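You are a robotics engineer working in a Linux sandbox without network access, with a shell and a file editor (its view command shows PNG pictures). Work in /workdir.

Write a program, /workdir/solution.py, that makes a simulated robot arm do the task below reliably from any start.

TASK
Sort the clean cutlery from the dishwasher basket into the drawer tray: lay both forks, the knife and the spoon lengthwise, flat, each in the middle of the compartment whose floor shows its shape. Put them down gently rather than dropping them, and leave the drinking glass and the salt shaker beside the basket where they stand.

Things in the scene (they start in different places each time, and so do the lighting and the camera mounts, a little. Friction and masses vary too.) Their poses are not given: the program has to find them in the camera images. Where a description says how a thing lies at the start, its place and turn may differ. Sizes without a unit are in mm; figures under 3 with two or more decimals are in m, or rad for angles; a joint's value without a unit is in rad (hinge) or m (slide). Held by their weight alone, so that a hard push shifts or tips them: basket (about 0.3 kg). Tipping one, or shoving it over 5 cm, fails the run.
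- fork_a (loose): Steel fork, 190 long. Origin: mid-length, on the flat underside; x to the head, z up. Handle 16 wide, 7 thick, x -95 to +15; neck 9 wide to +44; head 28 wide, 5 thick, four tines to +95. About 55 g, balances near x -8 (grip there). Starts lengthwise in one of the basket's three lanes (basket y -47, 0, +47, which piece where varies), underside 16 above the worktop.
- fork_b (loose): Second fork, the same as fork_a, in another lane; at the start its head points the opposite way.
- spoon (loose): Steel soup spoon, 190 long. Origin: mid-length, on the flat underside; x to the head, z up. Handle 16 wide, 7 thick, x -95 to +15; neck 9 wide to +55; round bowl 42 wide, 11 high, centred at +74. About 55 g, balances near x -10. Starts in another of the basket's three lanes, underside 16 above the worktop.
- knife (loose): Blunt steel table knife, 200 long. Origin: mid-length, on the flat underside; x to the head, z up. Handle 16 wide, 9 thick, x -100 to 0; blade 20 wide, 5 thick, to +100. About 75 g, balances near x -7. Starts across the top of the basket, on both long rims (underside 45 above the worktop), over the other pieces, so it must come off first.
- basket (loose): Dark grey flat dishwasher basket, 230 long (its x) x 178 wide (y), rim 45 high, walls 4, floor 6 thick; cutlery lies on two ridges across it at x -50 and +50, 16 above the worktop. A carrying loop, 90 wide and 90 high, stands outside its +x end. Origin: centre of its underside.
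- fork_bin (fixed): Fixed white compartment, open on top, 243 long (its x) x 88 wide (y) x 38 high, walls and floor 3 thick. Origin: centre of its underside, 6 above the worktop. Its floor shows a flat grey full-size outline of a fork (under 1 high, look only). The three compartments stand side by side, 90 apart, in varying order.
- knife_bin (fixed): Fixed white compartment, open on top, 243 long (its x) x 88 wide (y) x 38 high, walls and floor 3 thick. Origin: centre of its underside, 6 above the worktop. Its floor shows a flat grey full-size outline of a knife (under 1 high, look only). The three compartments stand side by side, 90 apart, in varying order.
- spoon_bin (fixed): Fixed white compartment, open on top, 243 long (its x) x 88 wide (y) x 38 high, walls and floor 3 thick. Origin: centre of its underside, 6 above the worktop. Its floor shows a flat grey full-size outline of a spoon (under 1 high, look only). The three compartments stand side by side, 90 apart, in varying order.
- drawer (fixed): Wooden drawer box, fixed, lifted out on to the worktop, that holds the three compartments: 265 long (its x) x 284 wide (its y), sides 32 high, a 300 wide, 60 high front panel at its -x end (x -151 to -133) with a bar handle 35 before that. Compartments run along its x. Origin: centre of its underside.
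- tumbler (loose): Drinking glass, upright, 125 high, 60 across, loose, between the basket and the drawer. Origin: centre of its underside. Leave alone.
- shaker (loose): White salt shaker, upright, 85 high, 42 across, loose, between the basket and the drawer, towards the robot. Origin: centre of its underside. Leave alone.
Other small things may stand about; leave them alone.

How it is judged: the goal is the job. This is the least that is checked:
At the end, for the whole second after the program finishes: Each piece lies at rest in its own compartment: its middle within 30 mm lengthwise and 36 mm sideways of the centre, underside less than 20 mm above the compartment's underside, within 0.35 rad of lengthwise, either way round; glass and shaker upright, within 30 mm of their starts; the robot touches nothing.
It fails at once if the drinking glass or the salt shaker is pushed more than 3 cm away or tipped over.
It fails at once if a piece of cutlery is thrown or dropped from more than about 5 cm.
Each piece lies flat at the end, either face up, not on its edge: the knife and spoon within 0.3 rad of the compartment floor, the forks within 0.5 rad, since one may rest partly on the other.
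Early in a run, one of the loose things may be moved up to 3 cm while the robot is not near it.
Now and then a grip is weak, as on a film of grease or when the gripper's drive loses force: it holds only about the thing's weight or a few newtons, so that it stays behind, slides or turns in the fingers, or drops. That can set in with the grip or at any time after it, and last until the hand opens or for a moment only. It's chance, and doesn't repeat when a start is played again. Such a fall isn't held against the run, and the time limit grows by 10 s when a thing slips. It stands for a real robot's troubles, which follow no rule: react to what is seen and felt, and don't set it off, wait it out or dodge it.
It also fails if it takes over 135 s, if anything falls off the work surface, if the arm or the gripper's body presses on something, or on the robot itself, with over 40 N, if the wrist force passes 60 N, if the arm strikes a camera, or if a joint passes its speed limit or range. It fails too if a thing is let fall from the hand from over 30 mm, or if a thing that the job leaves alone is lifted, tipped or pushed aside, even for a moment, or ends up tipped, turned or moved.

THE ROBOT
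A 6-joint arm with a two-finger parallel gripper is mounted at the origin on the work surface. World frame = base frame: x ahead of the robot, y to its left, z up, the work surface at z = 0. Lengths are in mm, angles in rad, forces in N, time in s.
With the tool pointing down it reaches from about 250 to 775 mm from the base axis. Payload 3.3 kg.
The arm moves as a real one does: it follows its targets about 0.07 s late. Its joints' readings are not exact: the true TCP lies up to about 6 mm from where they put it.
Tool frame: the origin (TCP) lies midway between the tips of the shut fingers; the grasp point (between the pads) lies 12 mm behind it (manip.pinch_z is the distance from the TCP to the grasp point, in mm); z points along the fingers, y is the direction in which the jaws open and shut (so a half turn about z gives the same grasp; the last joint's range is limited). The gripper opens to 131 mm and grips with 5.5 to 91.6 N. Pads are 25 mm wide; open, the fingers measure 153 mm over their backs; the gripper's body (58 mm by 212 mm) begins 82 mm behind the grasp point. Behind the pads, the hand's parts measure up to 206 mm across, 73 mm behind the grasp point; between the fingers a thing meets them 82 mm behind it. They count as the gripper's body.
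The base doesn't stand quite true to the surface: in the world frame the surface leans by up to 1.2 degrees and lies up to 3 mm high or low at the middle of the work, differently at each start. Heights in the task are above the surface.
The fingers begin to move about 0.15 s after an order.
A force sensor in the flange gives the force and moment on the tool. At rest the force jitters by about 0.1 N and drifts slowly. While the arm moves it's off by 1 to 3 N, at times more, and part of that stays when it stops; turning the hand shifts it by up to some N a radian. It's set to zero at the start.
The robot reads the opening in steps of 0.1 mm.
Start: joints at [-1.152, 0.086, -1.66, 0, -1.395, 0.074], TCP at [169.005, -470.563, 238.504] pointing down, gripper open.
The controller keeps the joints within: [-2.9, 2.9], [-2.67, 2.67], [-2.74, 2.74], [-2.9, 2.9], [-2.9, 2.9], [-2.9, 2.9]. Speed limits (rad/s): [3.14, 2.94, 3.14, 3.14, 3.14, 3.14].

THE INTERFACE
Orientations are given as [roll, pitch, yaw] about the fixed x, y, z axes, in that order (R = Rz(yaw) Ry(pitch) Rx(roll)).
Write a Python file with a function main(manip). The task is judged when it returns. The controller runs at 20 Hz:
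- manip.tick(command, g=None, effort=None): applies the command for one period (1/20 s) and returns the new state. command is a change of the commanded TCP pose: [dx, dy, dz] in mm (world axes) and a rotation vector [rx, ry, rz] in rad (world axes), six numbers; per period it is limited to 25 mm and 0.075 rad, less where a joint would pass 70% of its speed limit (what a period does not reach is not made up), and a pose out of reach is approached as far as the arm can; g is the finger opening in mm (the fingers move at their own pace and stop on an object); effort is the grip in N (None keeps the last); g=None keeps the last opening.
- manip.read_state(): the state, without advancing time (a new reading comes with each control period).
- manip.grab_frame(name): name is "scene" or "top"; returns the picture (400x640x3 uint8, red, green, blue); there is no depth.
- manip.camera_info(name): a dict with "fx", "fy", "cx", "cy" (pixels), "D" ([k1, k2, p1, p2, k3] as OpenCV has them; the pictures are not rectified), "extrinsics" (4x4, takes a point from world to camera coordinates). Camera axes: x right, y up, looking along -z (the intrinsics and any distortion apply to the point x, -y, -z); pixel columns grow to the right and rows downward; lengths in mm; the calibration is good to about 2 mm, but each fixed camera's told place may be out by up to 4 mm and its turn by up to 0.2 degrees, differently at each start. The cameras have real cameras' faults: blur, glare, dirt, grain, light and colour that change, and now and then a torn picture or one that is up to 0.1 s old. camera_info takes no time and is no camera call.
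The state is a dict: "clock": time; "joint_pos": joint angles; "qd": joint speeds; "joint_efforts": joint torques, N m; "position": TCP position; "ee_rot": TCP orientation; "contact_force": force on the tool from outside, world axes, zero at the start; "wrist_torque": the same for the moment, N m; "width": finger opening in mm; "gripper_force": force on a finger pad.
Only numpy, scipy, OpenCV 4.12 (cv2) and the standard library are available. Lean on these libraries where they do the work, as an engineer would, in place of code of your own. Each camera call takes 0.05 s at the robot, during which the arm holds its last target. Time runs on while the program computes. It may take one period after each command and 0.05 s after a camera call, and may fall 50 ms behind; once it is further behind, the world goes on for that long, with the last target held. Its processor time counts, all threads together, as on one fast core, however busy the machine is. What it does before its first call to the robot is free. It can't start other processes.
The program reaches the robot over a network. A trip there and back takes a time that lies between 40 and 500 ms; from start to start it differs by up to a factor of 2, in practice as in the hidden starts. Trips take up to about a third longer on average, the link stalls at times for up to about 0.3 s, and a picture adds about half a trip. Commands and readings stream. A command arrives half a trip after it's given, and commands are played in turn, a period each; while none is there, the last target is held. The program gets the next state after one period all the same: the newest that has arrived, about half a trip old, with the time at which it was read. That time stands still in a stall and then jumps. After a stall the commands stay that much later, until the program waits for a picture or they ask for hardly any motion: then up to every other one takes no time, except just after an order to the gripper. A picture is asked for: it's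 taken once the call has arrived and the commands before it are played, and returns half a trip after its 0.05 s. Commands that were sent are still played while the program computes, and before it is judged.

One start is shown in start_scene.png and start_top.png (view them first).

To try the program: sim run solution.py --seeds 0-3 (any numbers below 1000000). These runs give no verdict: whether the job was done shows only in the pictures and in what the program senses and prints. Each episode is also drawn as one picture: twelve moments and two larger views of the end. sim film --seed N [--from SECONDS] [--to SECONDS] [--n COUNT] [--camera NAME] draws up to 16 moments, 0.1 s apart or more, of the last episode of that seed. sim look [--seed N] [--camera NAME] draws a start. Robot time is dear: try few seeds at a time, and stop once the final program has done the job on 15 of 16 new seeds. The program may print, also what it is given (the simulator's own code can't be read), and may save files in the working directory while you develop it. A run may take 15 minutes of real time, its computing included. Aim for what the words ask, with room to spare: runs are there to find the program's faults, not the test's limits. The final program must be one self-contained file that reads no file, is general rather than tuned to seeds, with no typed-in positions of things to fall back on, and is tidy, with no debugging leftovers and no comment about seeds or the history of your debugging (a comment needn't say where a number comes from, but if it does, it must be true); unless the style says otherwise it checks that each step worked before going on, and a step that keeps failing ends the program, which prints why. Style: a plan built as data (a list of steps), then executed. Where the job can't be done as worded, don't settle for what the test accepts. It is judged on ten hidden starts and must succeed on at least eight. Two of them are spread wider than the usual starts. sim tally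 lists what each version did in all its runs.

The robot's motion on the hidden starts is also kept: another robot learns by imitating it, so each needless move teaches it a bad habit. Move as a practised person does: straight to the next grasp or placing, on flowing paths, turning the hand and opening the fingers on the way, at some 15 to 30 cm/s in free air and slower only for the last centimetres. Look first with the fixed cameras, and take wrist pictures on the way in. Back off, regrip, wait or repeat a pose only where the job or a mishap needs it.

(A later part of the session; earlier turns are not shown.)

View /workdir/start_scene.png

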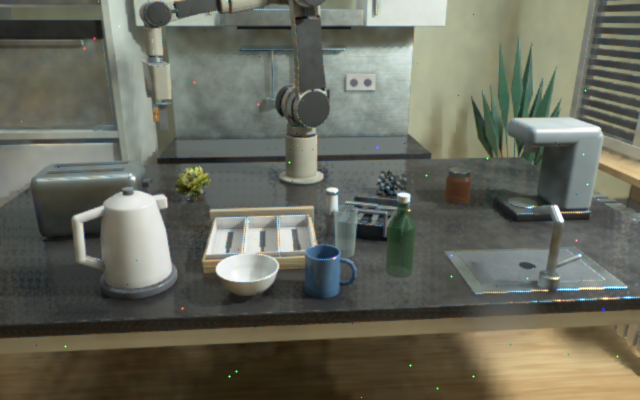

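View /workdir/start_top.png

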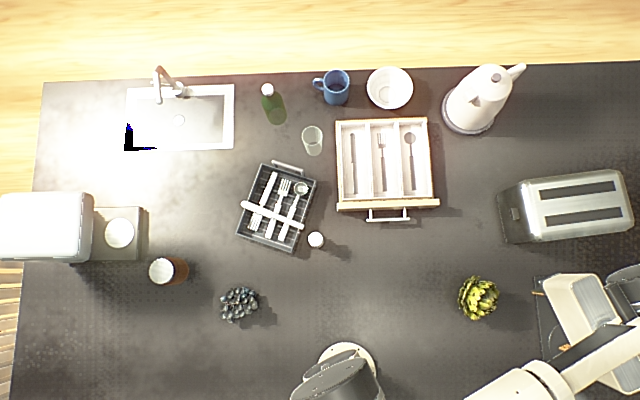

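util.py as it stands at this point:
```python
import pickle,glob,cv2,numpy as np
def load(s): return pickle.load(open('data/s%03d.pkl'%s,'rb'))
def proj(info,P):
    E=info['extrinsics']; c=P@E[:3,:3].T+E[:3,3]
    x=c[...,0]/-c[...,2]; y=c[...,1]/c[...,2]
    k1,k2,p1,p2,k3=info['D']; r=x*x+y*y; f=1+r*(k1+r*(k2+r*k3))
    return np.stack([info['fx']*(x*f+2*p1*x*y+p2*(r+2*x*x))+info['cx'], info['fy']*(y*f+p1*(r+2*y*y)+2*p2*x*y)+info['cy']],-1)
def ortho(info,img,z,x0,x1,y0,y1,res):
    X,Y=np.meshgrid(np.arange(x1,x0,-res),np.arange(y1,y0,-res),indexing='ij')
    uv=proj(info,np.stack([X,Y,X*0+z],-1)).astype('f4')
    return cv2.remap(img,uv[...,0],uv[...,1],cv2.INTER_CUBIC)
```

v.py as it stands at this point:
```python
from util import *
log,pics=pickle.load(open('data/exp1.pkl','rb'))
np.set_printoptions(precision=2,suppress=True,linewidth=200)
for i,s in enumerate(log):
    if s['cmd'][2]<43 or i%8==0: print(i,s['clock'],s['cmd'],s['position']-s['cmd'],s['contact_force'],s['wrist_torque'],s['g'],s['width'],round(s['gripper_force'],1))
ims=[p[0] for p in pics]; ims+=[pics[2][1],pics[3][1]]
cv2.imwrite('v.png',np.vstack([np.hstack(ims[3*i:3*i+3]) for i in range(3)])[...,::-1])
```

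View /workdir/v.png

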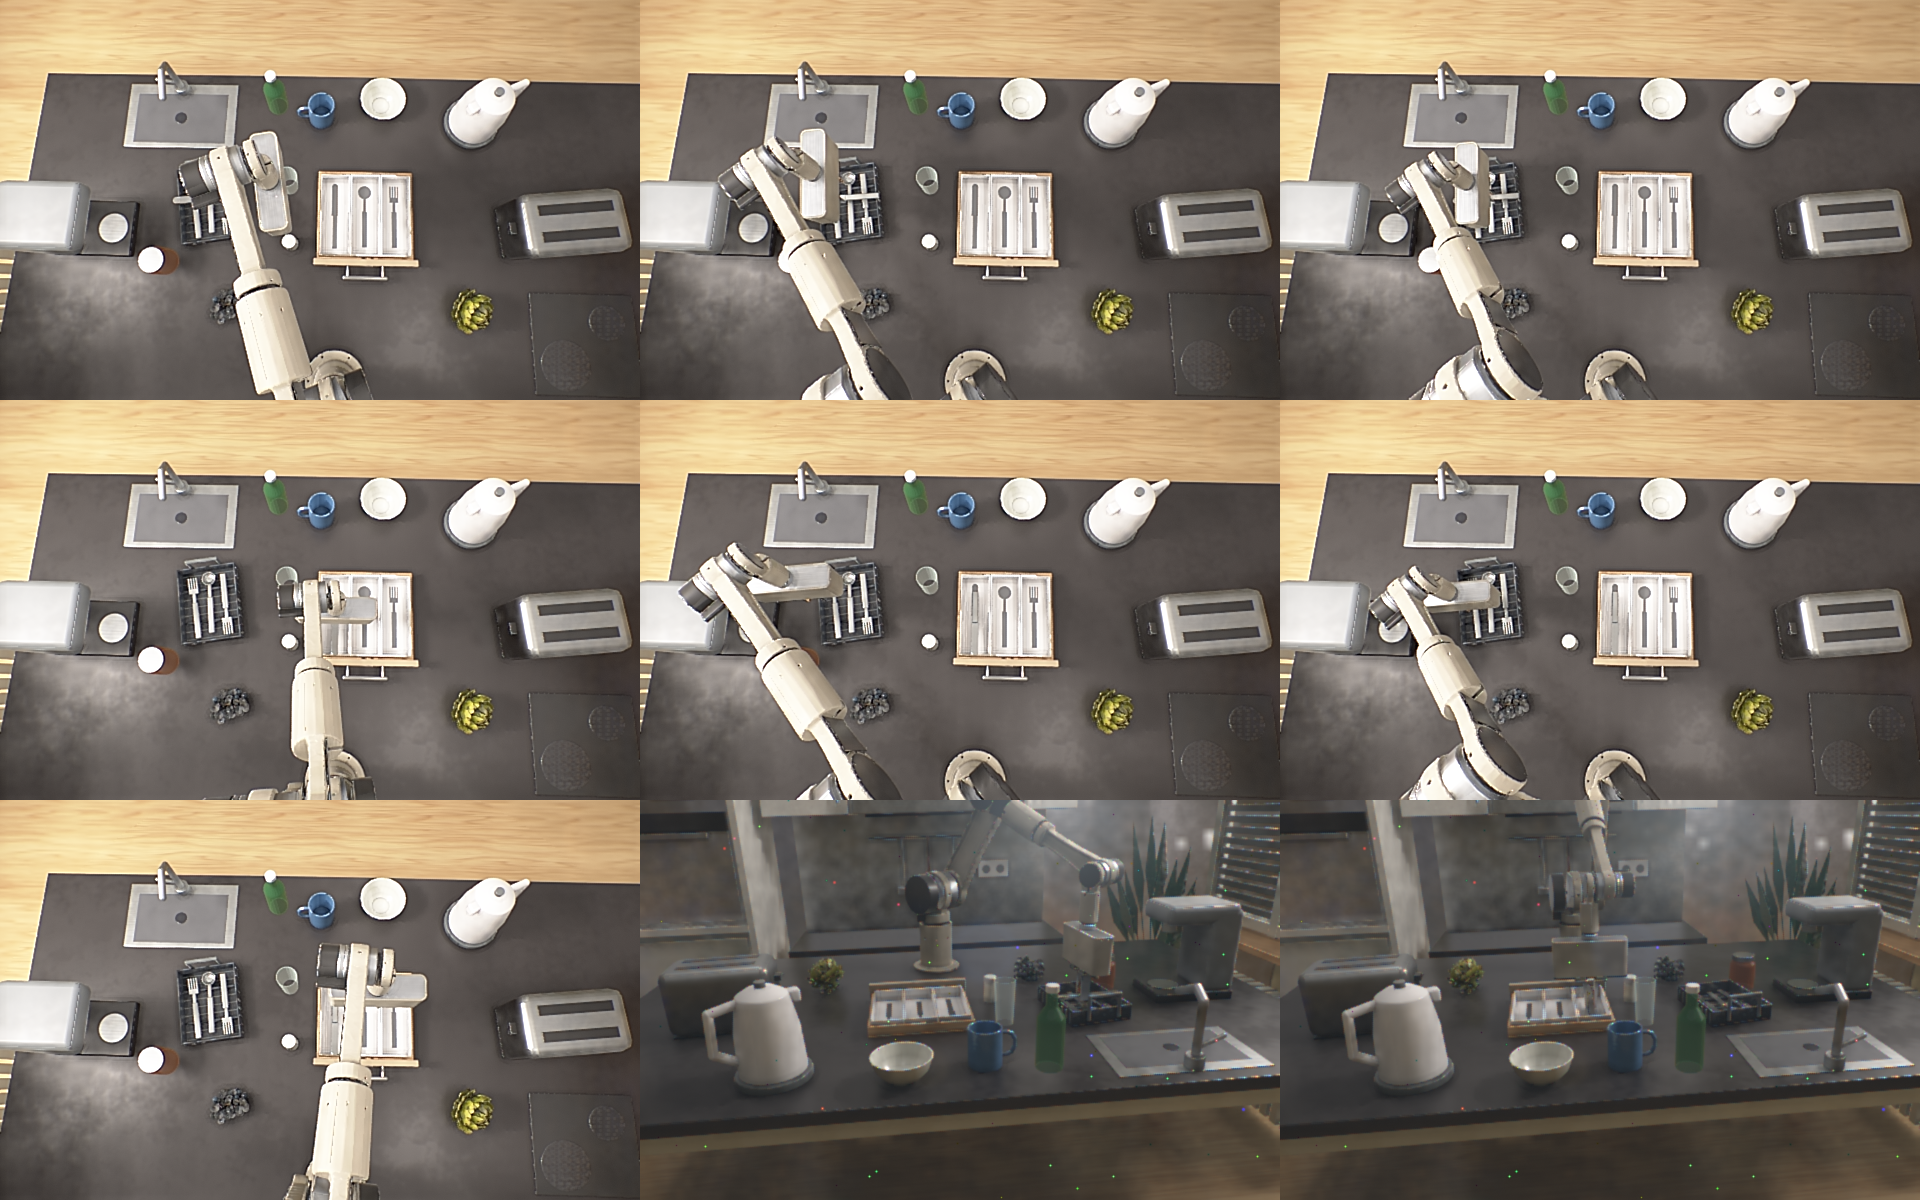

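```bash
cd /workdir; cat > v.py <<'E'
from util import *
from scipy.spatial.transform import Rotation as R
log,pics=pickle.load(open('data/exp1.pkl','rb')); info=load(7)['top_info']
ims=[]
for top,sc,s in pics[:6]:
    M=R.from_euler('xyz',s['ee_rot']).as_matrix(); p=s['position']
    c=proj(info,p+[0,0,150]).astype(int); x0,y0=c-[50,55]; k=6
    im=cv2.resize(top[y0:y0+110,x0:x0+100],None,fx=k,fy=k,interpolation=cv2.INTER_CUBIC)
    for h,col in ((93.5,(255,0,0)),(200,(0,255,0))):
        q=np.array([[29,106,-h],[29,-106,-h],[-29,-106,-h],[-29,106,-h]])@M.T+p
        for u in ((proj(info,q)-[x0,y0]+.5)*k-.5): cv2.circle(im,tuple(int(v) for v in u),3,col,-1)
    ims.append(im)
cv2.imwrite('v.png',np.vstack([np.hstack(ims[3*i:3*i+3]) for i in range(2)])[...,::-1])
a=[cv2.resize(pics[i][1][y:y+130,x:x+130],None,fx=6,fy=6,interpolation=cv2.INTER_CUBIC) for i,x,y in ((4,390,70),(6,210,70))]
cv2.imwrite('v1.png',np.clip(np.hstack(a)[...,::-1]*1.8,0,255))
E
python3 v.py; sim film --seed 7 --from 16 --to 25 --n 6
```

View /workdir/v.png

View /workdir/v1.png

View /workdir/pics/film_19_7.png

```text
picture: /workdir/pics/part_0_7.png
[ WARN:0@0.480] global loadsave.cpp:1063 imwrite_ Unsupported depth image for selected encoder is fallbacked to CV_8U.
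```

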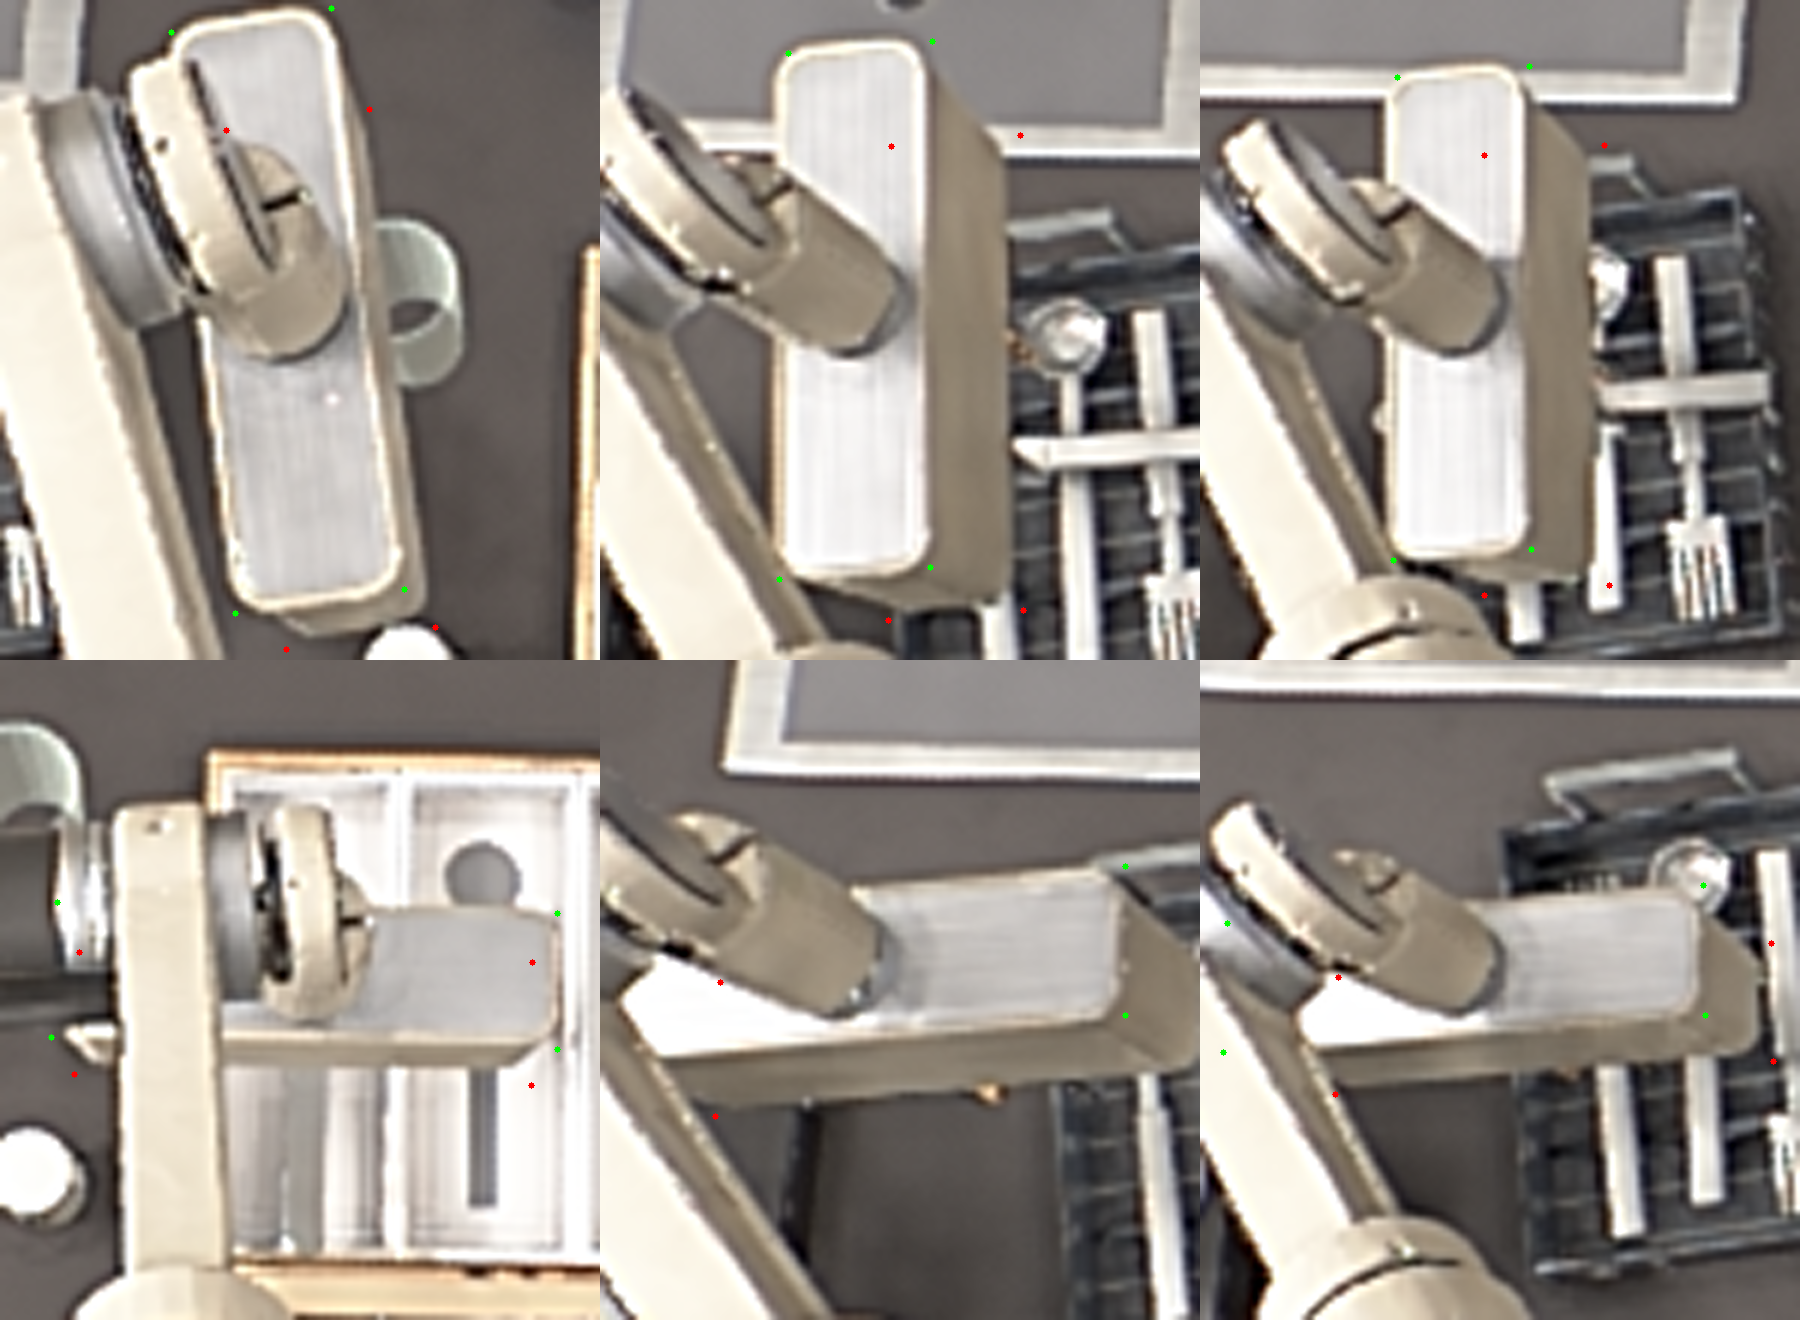

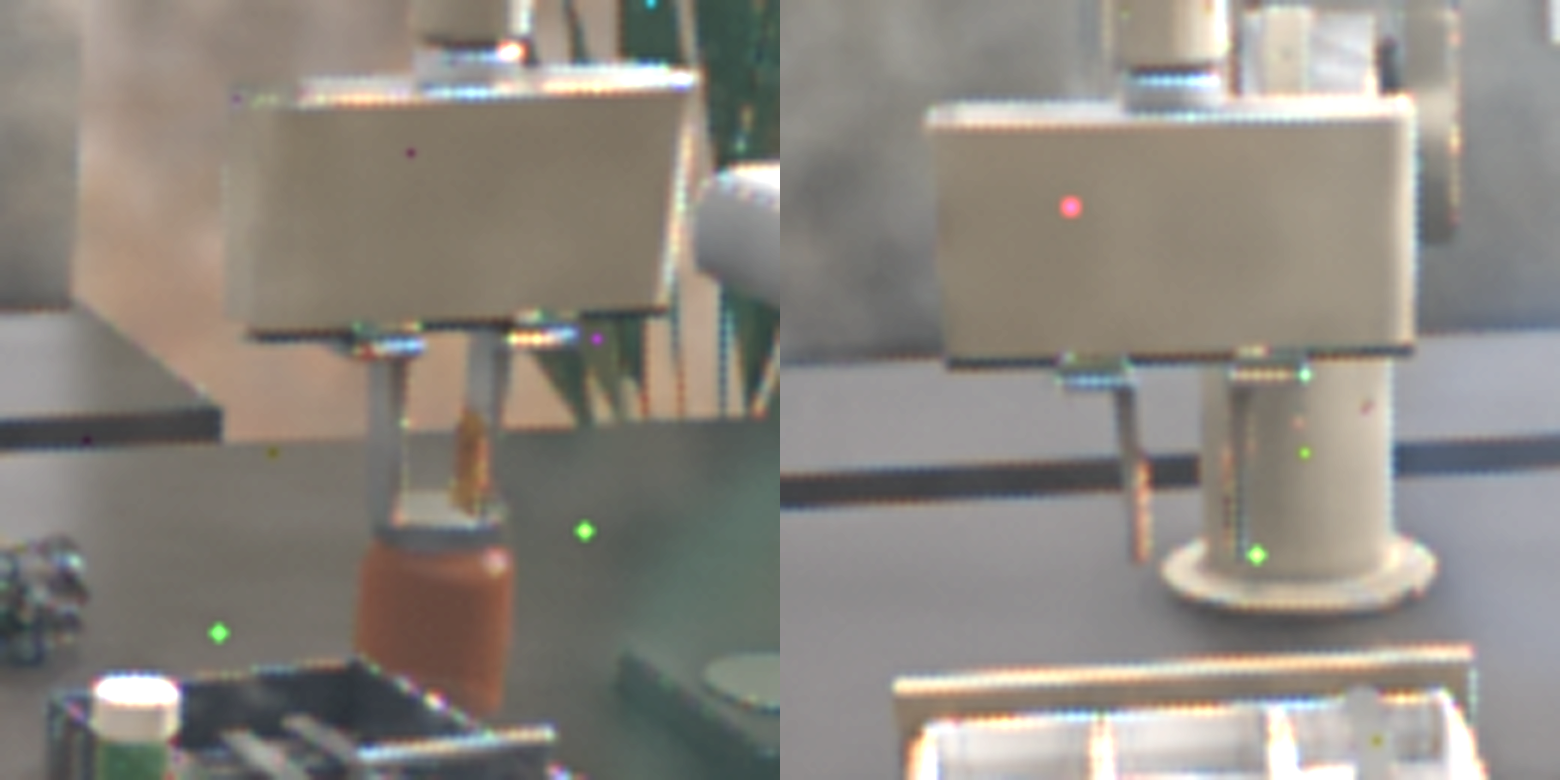

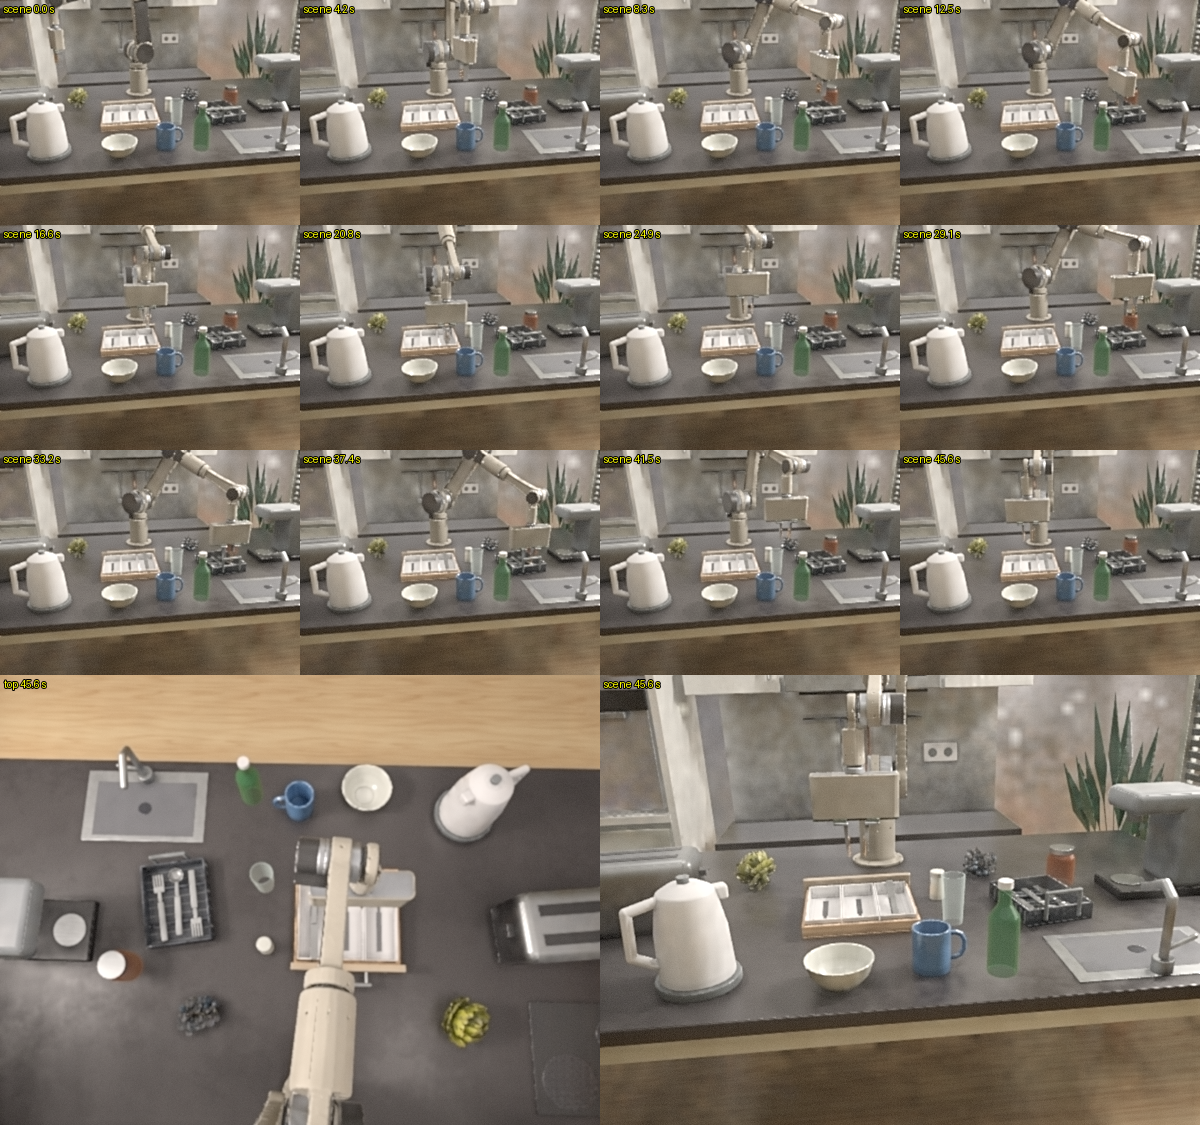

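```bash
cd /workdir; cat > probe2.py <<'E'
import numpy as np, pickle
def main(m):
    d={'top_info':m.camera_info('top'),'top':[],'t':[]}
    while m.read_state()['clock']<11:
        d['top'].append(m.grab_frame('top')); d['t'].append(m.read_state()['clock'])
    k='%.3f'%abs(d['top_info']['extrinsics'][2,3]); print(k)
    pickle.dump(d,open('data/q%s.pkl'%k,'wb'))
E
cat > ren.py <<'E'
import re,os,sys
for l in open('seeds.txt'):
    m=re.match(r'seed (\d+).*\t\s*([\d.]+)',l)
    if m: os.rename('data/q%s.pkl'%m[2],'data/s%03d.pkl'%int(m[1]))
E
sim run probe2.py --seeds 18-25 | grep -v -e peaks -e printed | paste - - | tee seeds.txt; python3 ren.py
cat > v.py <<'E'
from util import *
rows=[]
for s in range(18,26):
    d=load(s); f=[cv2.GaussianBlur(cv2.cvtColor(x,7).astype('f4'),(0,0),1)[100:300,160:460] for x in d['top']]
    print(s,[(round(t,1),int((abs(b-a)>35).sum())) for t,a,b in zip(d['t'][1:],f,f[1:])], [int(x.mean()) for x in f[::3]])
    rows.append(np.hstack([f[0],f[-1],128+2*(f[-1]-f[0])]))
cv2.imwrite('v.png',np.clip(np.hstack([np.vstack(rows[:4]),np.vstack(rows[4:])]),0,255).astype('u1'))
E
python3 v.py
```

View /workdir/v.png

```text
seed 18: ran (12.75 s)	    1133.549
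seed 19: ran (12.49 s)	    1119.185
seed 20: ran (12.44 s)	    1135.917
seed 21: ran (12.77 s)	    1122.630
seed 22: ran (12.6 s)	    1101.831
seed 23: ran (12.77 s)	    1148.533
seed 24: ran (12.75 s)	    1114.967
seed 25: ran (12.72 s)	    1151.385
8 run	
18 [(0.8, 0), (1.3, 0), (1.8, 0), (2.2, 0), (2.9, 0), (3.4, 0), (3.8, 0), (4.3, 0), (4.7, 0), (5.2, 0), (5.7, 0), (6.1, 0), (6.5, 0), (7.1, 0), (7.5, 0), (8.0, 0), (8.4, 0), (8.9, 0), (9.4, 0), (9.8, 0), (10.3, 0), (10.8, 0), (11.3, 0)] [162, 159, 161, 165, 162, 164, 163, 162]
19 [(1.0, 0), (1.4, 0), (2.0, 0), (2.6, 0), (3.1, 0), (3.6, 0), (4.1, 0), (4.7, 0), (5.2, 0), (5.7, 0), (6.2, 0), (6.7, 0), (7.3, 0), (7.8, 0), (8.2, 0), (8.9, 0), (9.4, 0), (9.9, 0), (10.5, 0), (11.1, 0)] [118, 119, 114, 118, 119, 119, 114]
20 [(0.8, 20056), (1.3, 0), (1.9, 0), (2.4, 12490), (2.9, 17459), (3.4, 3606), (3.9, 4057), (4.4, 0), (4.9, 0), (5.4, 18480), (5.9, 3582), (6.4, 11653), (6.9, 0), (7.4, 3513), (8.0, 0), (8.5, 17511), (9.0, 3539), (9.4, 14681), (10.0, 11519), (10.4, 4092), (11.0, 12800)] [122, 123, 126, 126, 121, 123, 123, 122]
21 [(0.9, 0), (1.4, 0), (1.9, 0), (2.5, 0), (3.0, 0), (3.5, 0), (4.1, 0), (4.8, 0), (5.3, 0), (5.9, 0), (6.4, 0), (6.9, 0), (7.5, 0), (8.0, 0), (8.6, 0), (9.1, 0), (9.7, 0), (10.2, 0), (10.8, 0), (11.3, 0)] [136, 136, 137, 135, 136, 136, 136]
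22 [(0.7, 9572), (1.2, 10191), (1.6, 10159), (2.0, 0), (2.5, 9068), (2.9, 1446), (3.4, 10863), (3.8, 10626), (4.2, 10565), (4.7, 0), (5.2, 3658), (5.7, 1401), (6.1, 326), (6.6, 255), (7.1, 510), (7.5, 10710), (7.9, 394), (8.4, 553), (8.9, 10385), (9.3, 9754), (9.8, 532), (10.2, 1400), (10.7, 0), (11.2, 8560)] [128, 127, 127, 131, 129, 131, 130, 132, 130]
23 [(0.7, 0), (1.1, 0), (1.6, 0), (2.0, 0), (2.5, 0), (2.9, 0), (3.3, 0), (3.8, 0), (4.2, 0), (4.7, 0), (5.1, 0), (5.5, 0), (6.0, 0), (6.3, 0), (6.8, 0), (7.4, 0), (7.8, 0), (8.3, 0), (8.7, 0), (9.1, 0), (9.5, 0), (10.0, 0), (10.4, 0), (10.9, 0), (11.3, 0)] [119, 116, 118, 118, 118, 120, 118, 118, 121]
24 [(1.0, 0), (1.6, 0), (2.2, 0), (2.7, 0), (3.4, 0), (4.0, 0), (4.5, 0), (5.1, 0), (5.8, 0), (6.3, 0), (6.9, 0), (7.5, 0), (8.1, 0), (8.7, 0), (9.4, 0), (10.0, 0), (10.6, 0), (11.2, 0)] [114, 114, 114, 114, 115, 114, 114]
25 [(0.8, 0), (1.2, 0), (1.5, 0), (1.9, 0), (2.4, 0), (2.7, 0), (3.1, 0), (3.5, 0), (4.0, 0), (4.4, 0), (4.8, 0), (5.3, 0), (5.7, 0), (6.1, 0), (6.5, 0), (7.0, 0), (7.5, 0), (7.9, 0), (8.3, 0), (8.8, 0), (9.2, 0), (9.6, 0), (10.0, 0), (10.4, 0), (10.9, 0), (11.3, 0)] [122, 124, 123, 122, 124, 123, 124, 122, 122]
```

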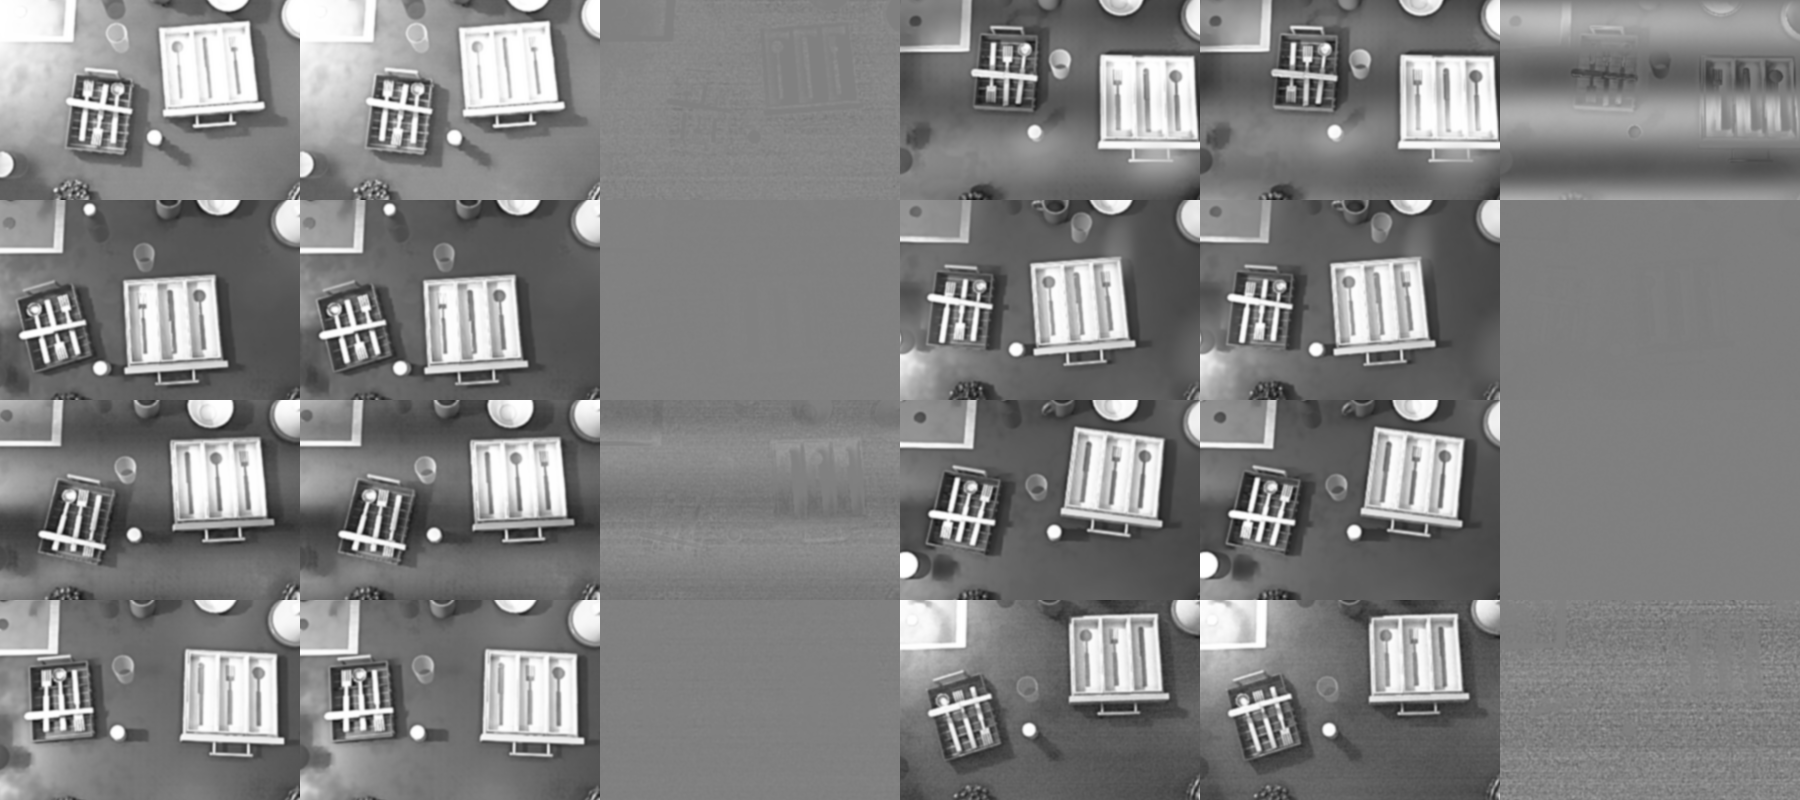

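```bash
cd /workdir; cat > v.py <<'E'
from util import *
np.set_printoptions(precision=2,suppress=True,linewidth=200)
log,pics=pickle.load(open('data/exp1.pkl','rb')); info=load(7)['top_info']; sinfo=load(7)['scene_info']
q=np.array([s['joint_pos'] for s in log]); p=np.array([s['position'] for s in log])
r=p[:,0]*np.cos(q[:,0])+p[:,1]*np.sin(q[:,0]); t=-p[:,0]*np.sin(q[:,0])+p[:,1]*np.cos(q[:,0]); print(t.mean(),t.std())
a=q[:,1]; b=q[:,1]-q[:,2]; c=b-q[:,4]; print(c.mean(),c.std())
A=np.c_[np.ones(len(q)),np.sin(a),np.cos(a),np.sin(b),np.cos(b),np.sin(c)]
for y in (r,p[:,2]):
    x,res,*_=np.linalg.lstsq(A,y,rcond=None); print(x,np.sqrt(res/len(q)))
ims=[]
for i in (0,1,3,5):
    top,sc,s=pics[i]; q=s['joint_pos']; P=s['position']
    u=np.array([np.cos(q[0]),np.sin(q[0]),0]); l=np.array([-u[1],u[0],0])
    o=[]
    for im,inf in ((top,info),(np.clip(sc*1.6,0,255).astype('u1'),sinfo)):
        im=im.copy()
        for h in (300,350,400):
          for k in (0,50,100,150):
            cv2.circle(im,tuple(int(v) for v in proj(inf,P+[0,0,h]+l*k)),1,(255,0,0),-1)
        o.append(cv2.resize(im[:300,50:500],None,fx=1.6,fy=1.6))
    ims.append(np.hstack(o))
cv2.imwrite('v.png',np.vstack(ims)[...,::-1])
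E
python3 v.py
```

View /workdir/v.png

```text
-37.11655928129908 0.12434260520697307
3.1414077674734036 0.001989173132565667
[ -0.22 391.77  -0.01 472.42  -0.11 347.64] [0.]
[-70.     0.06 391.86   0.57 471.97  -2.2 ] [0.01]
```

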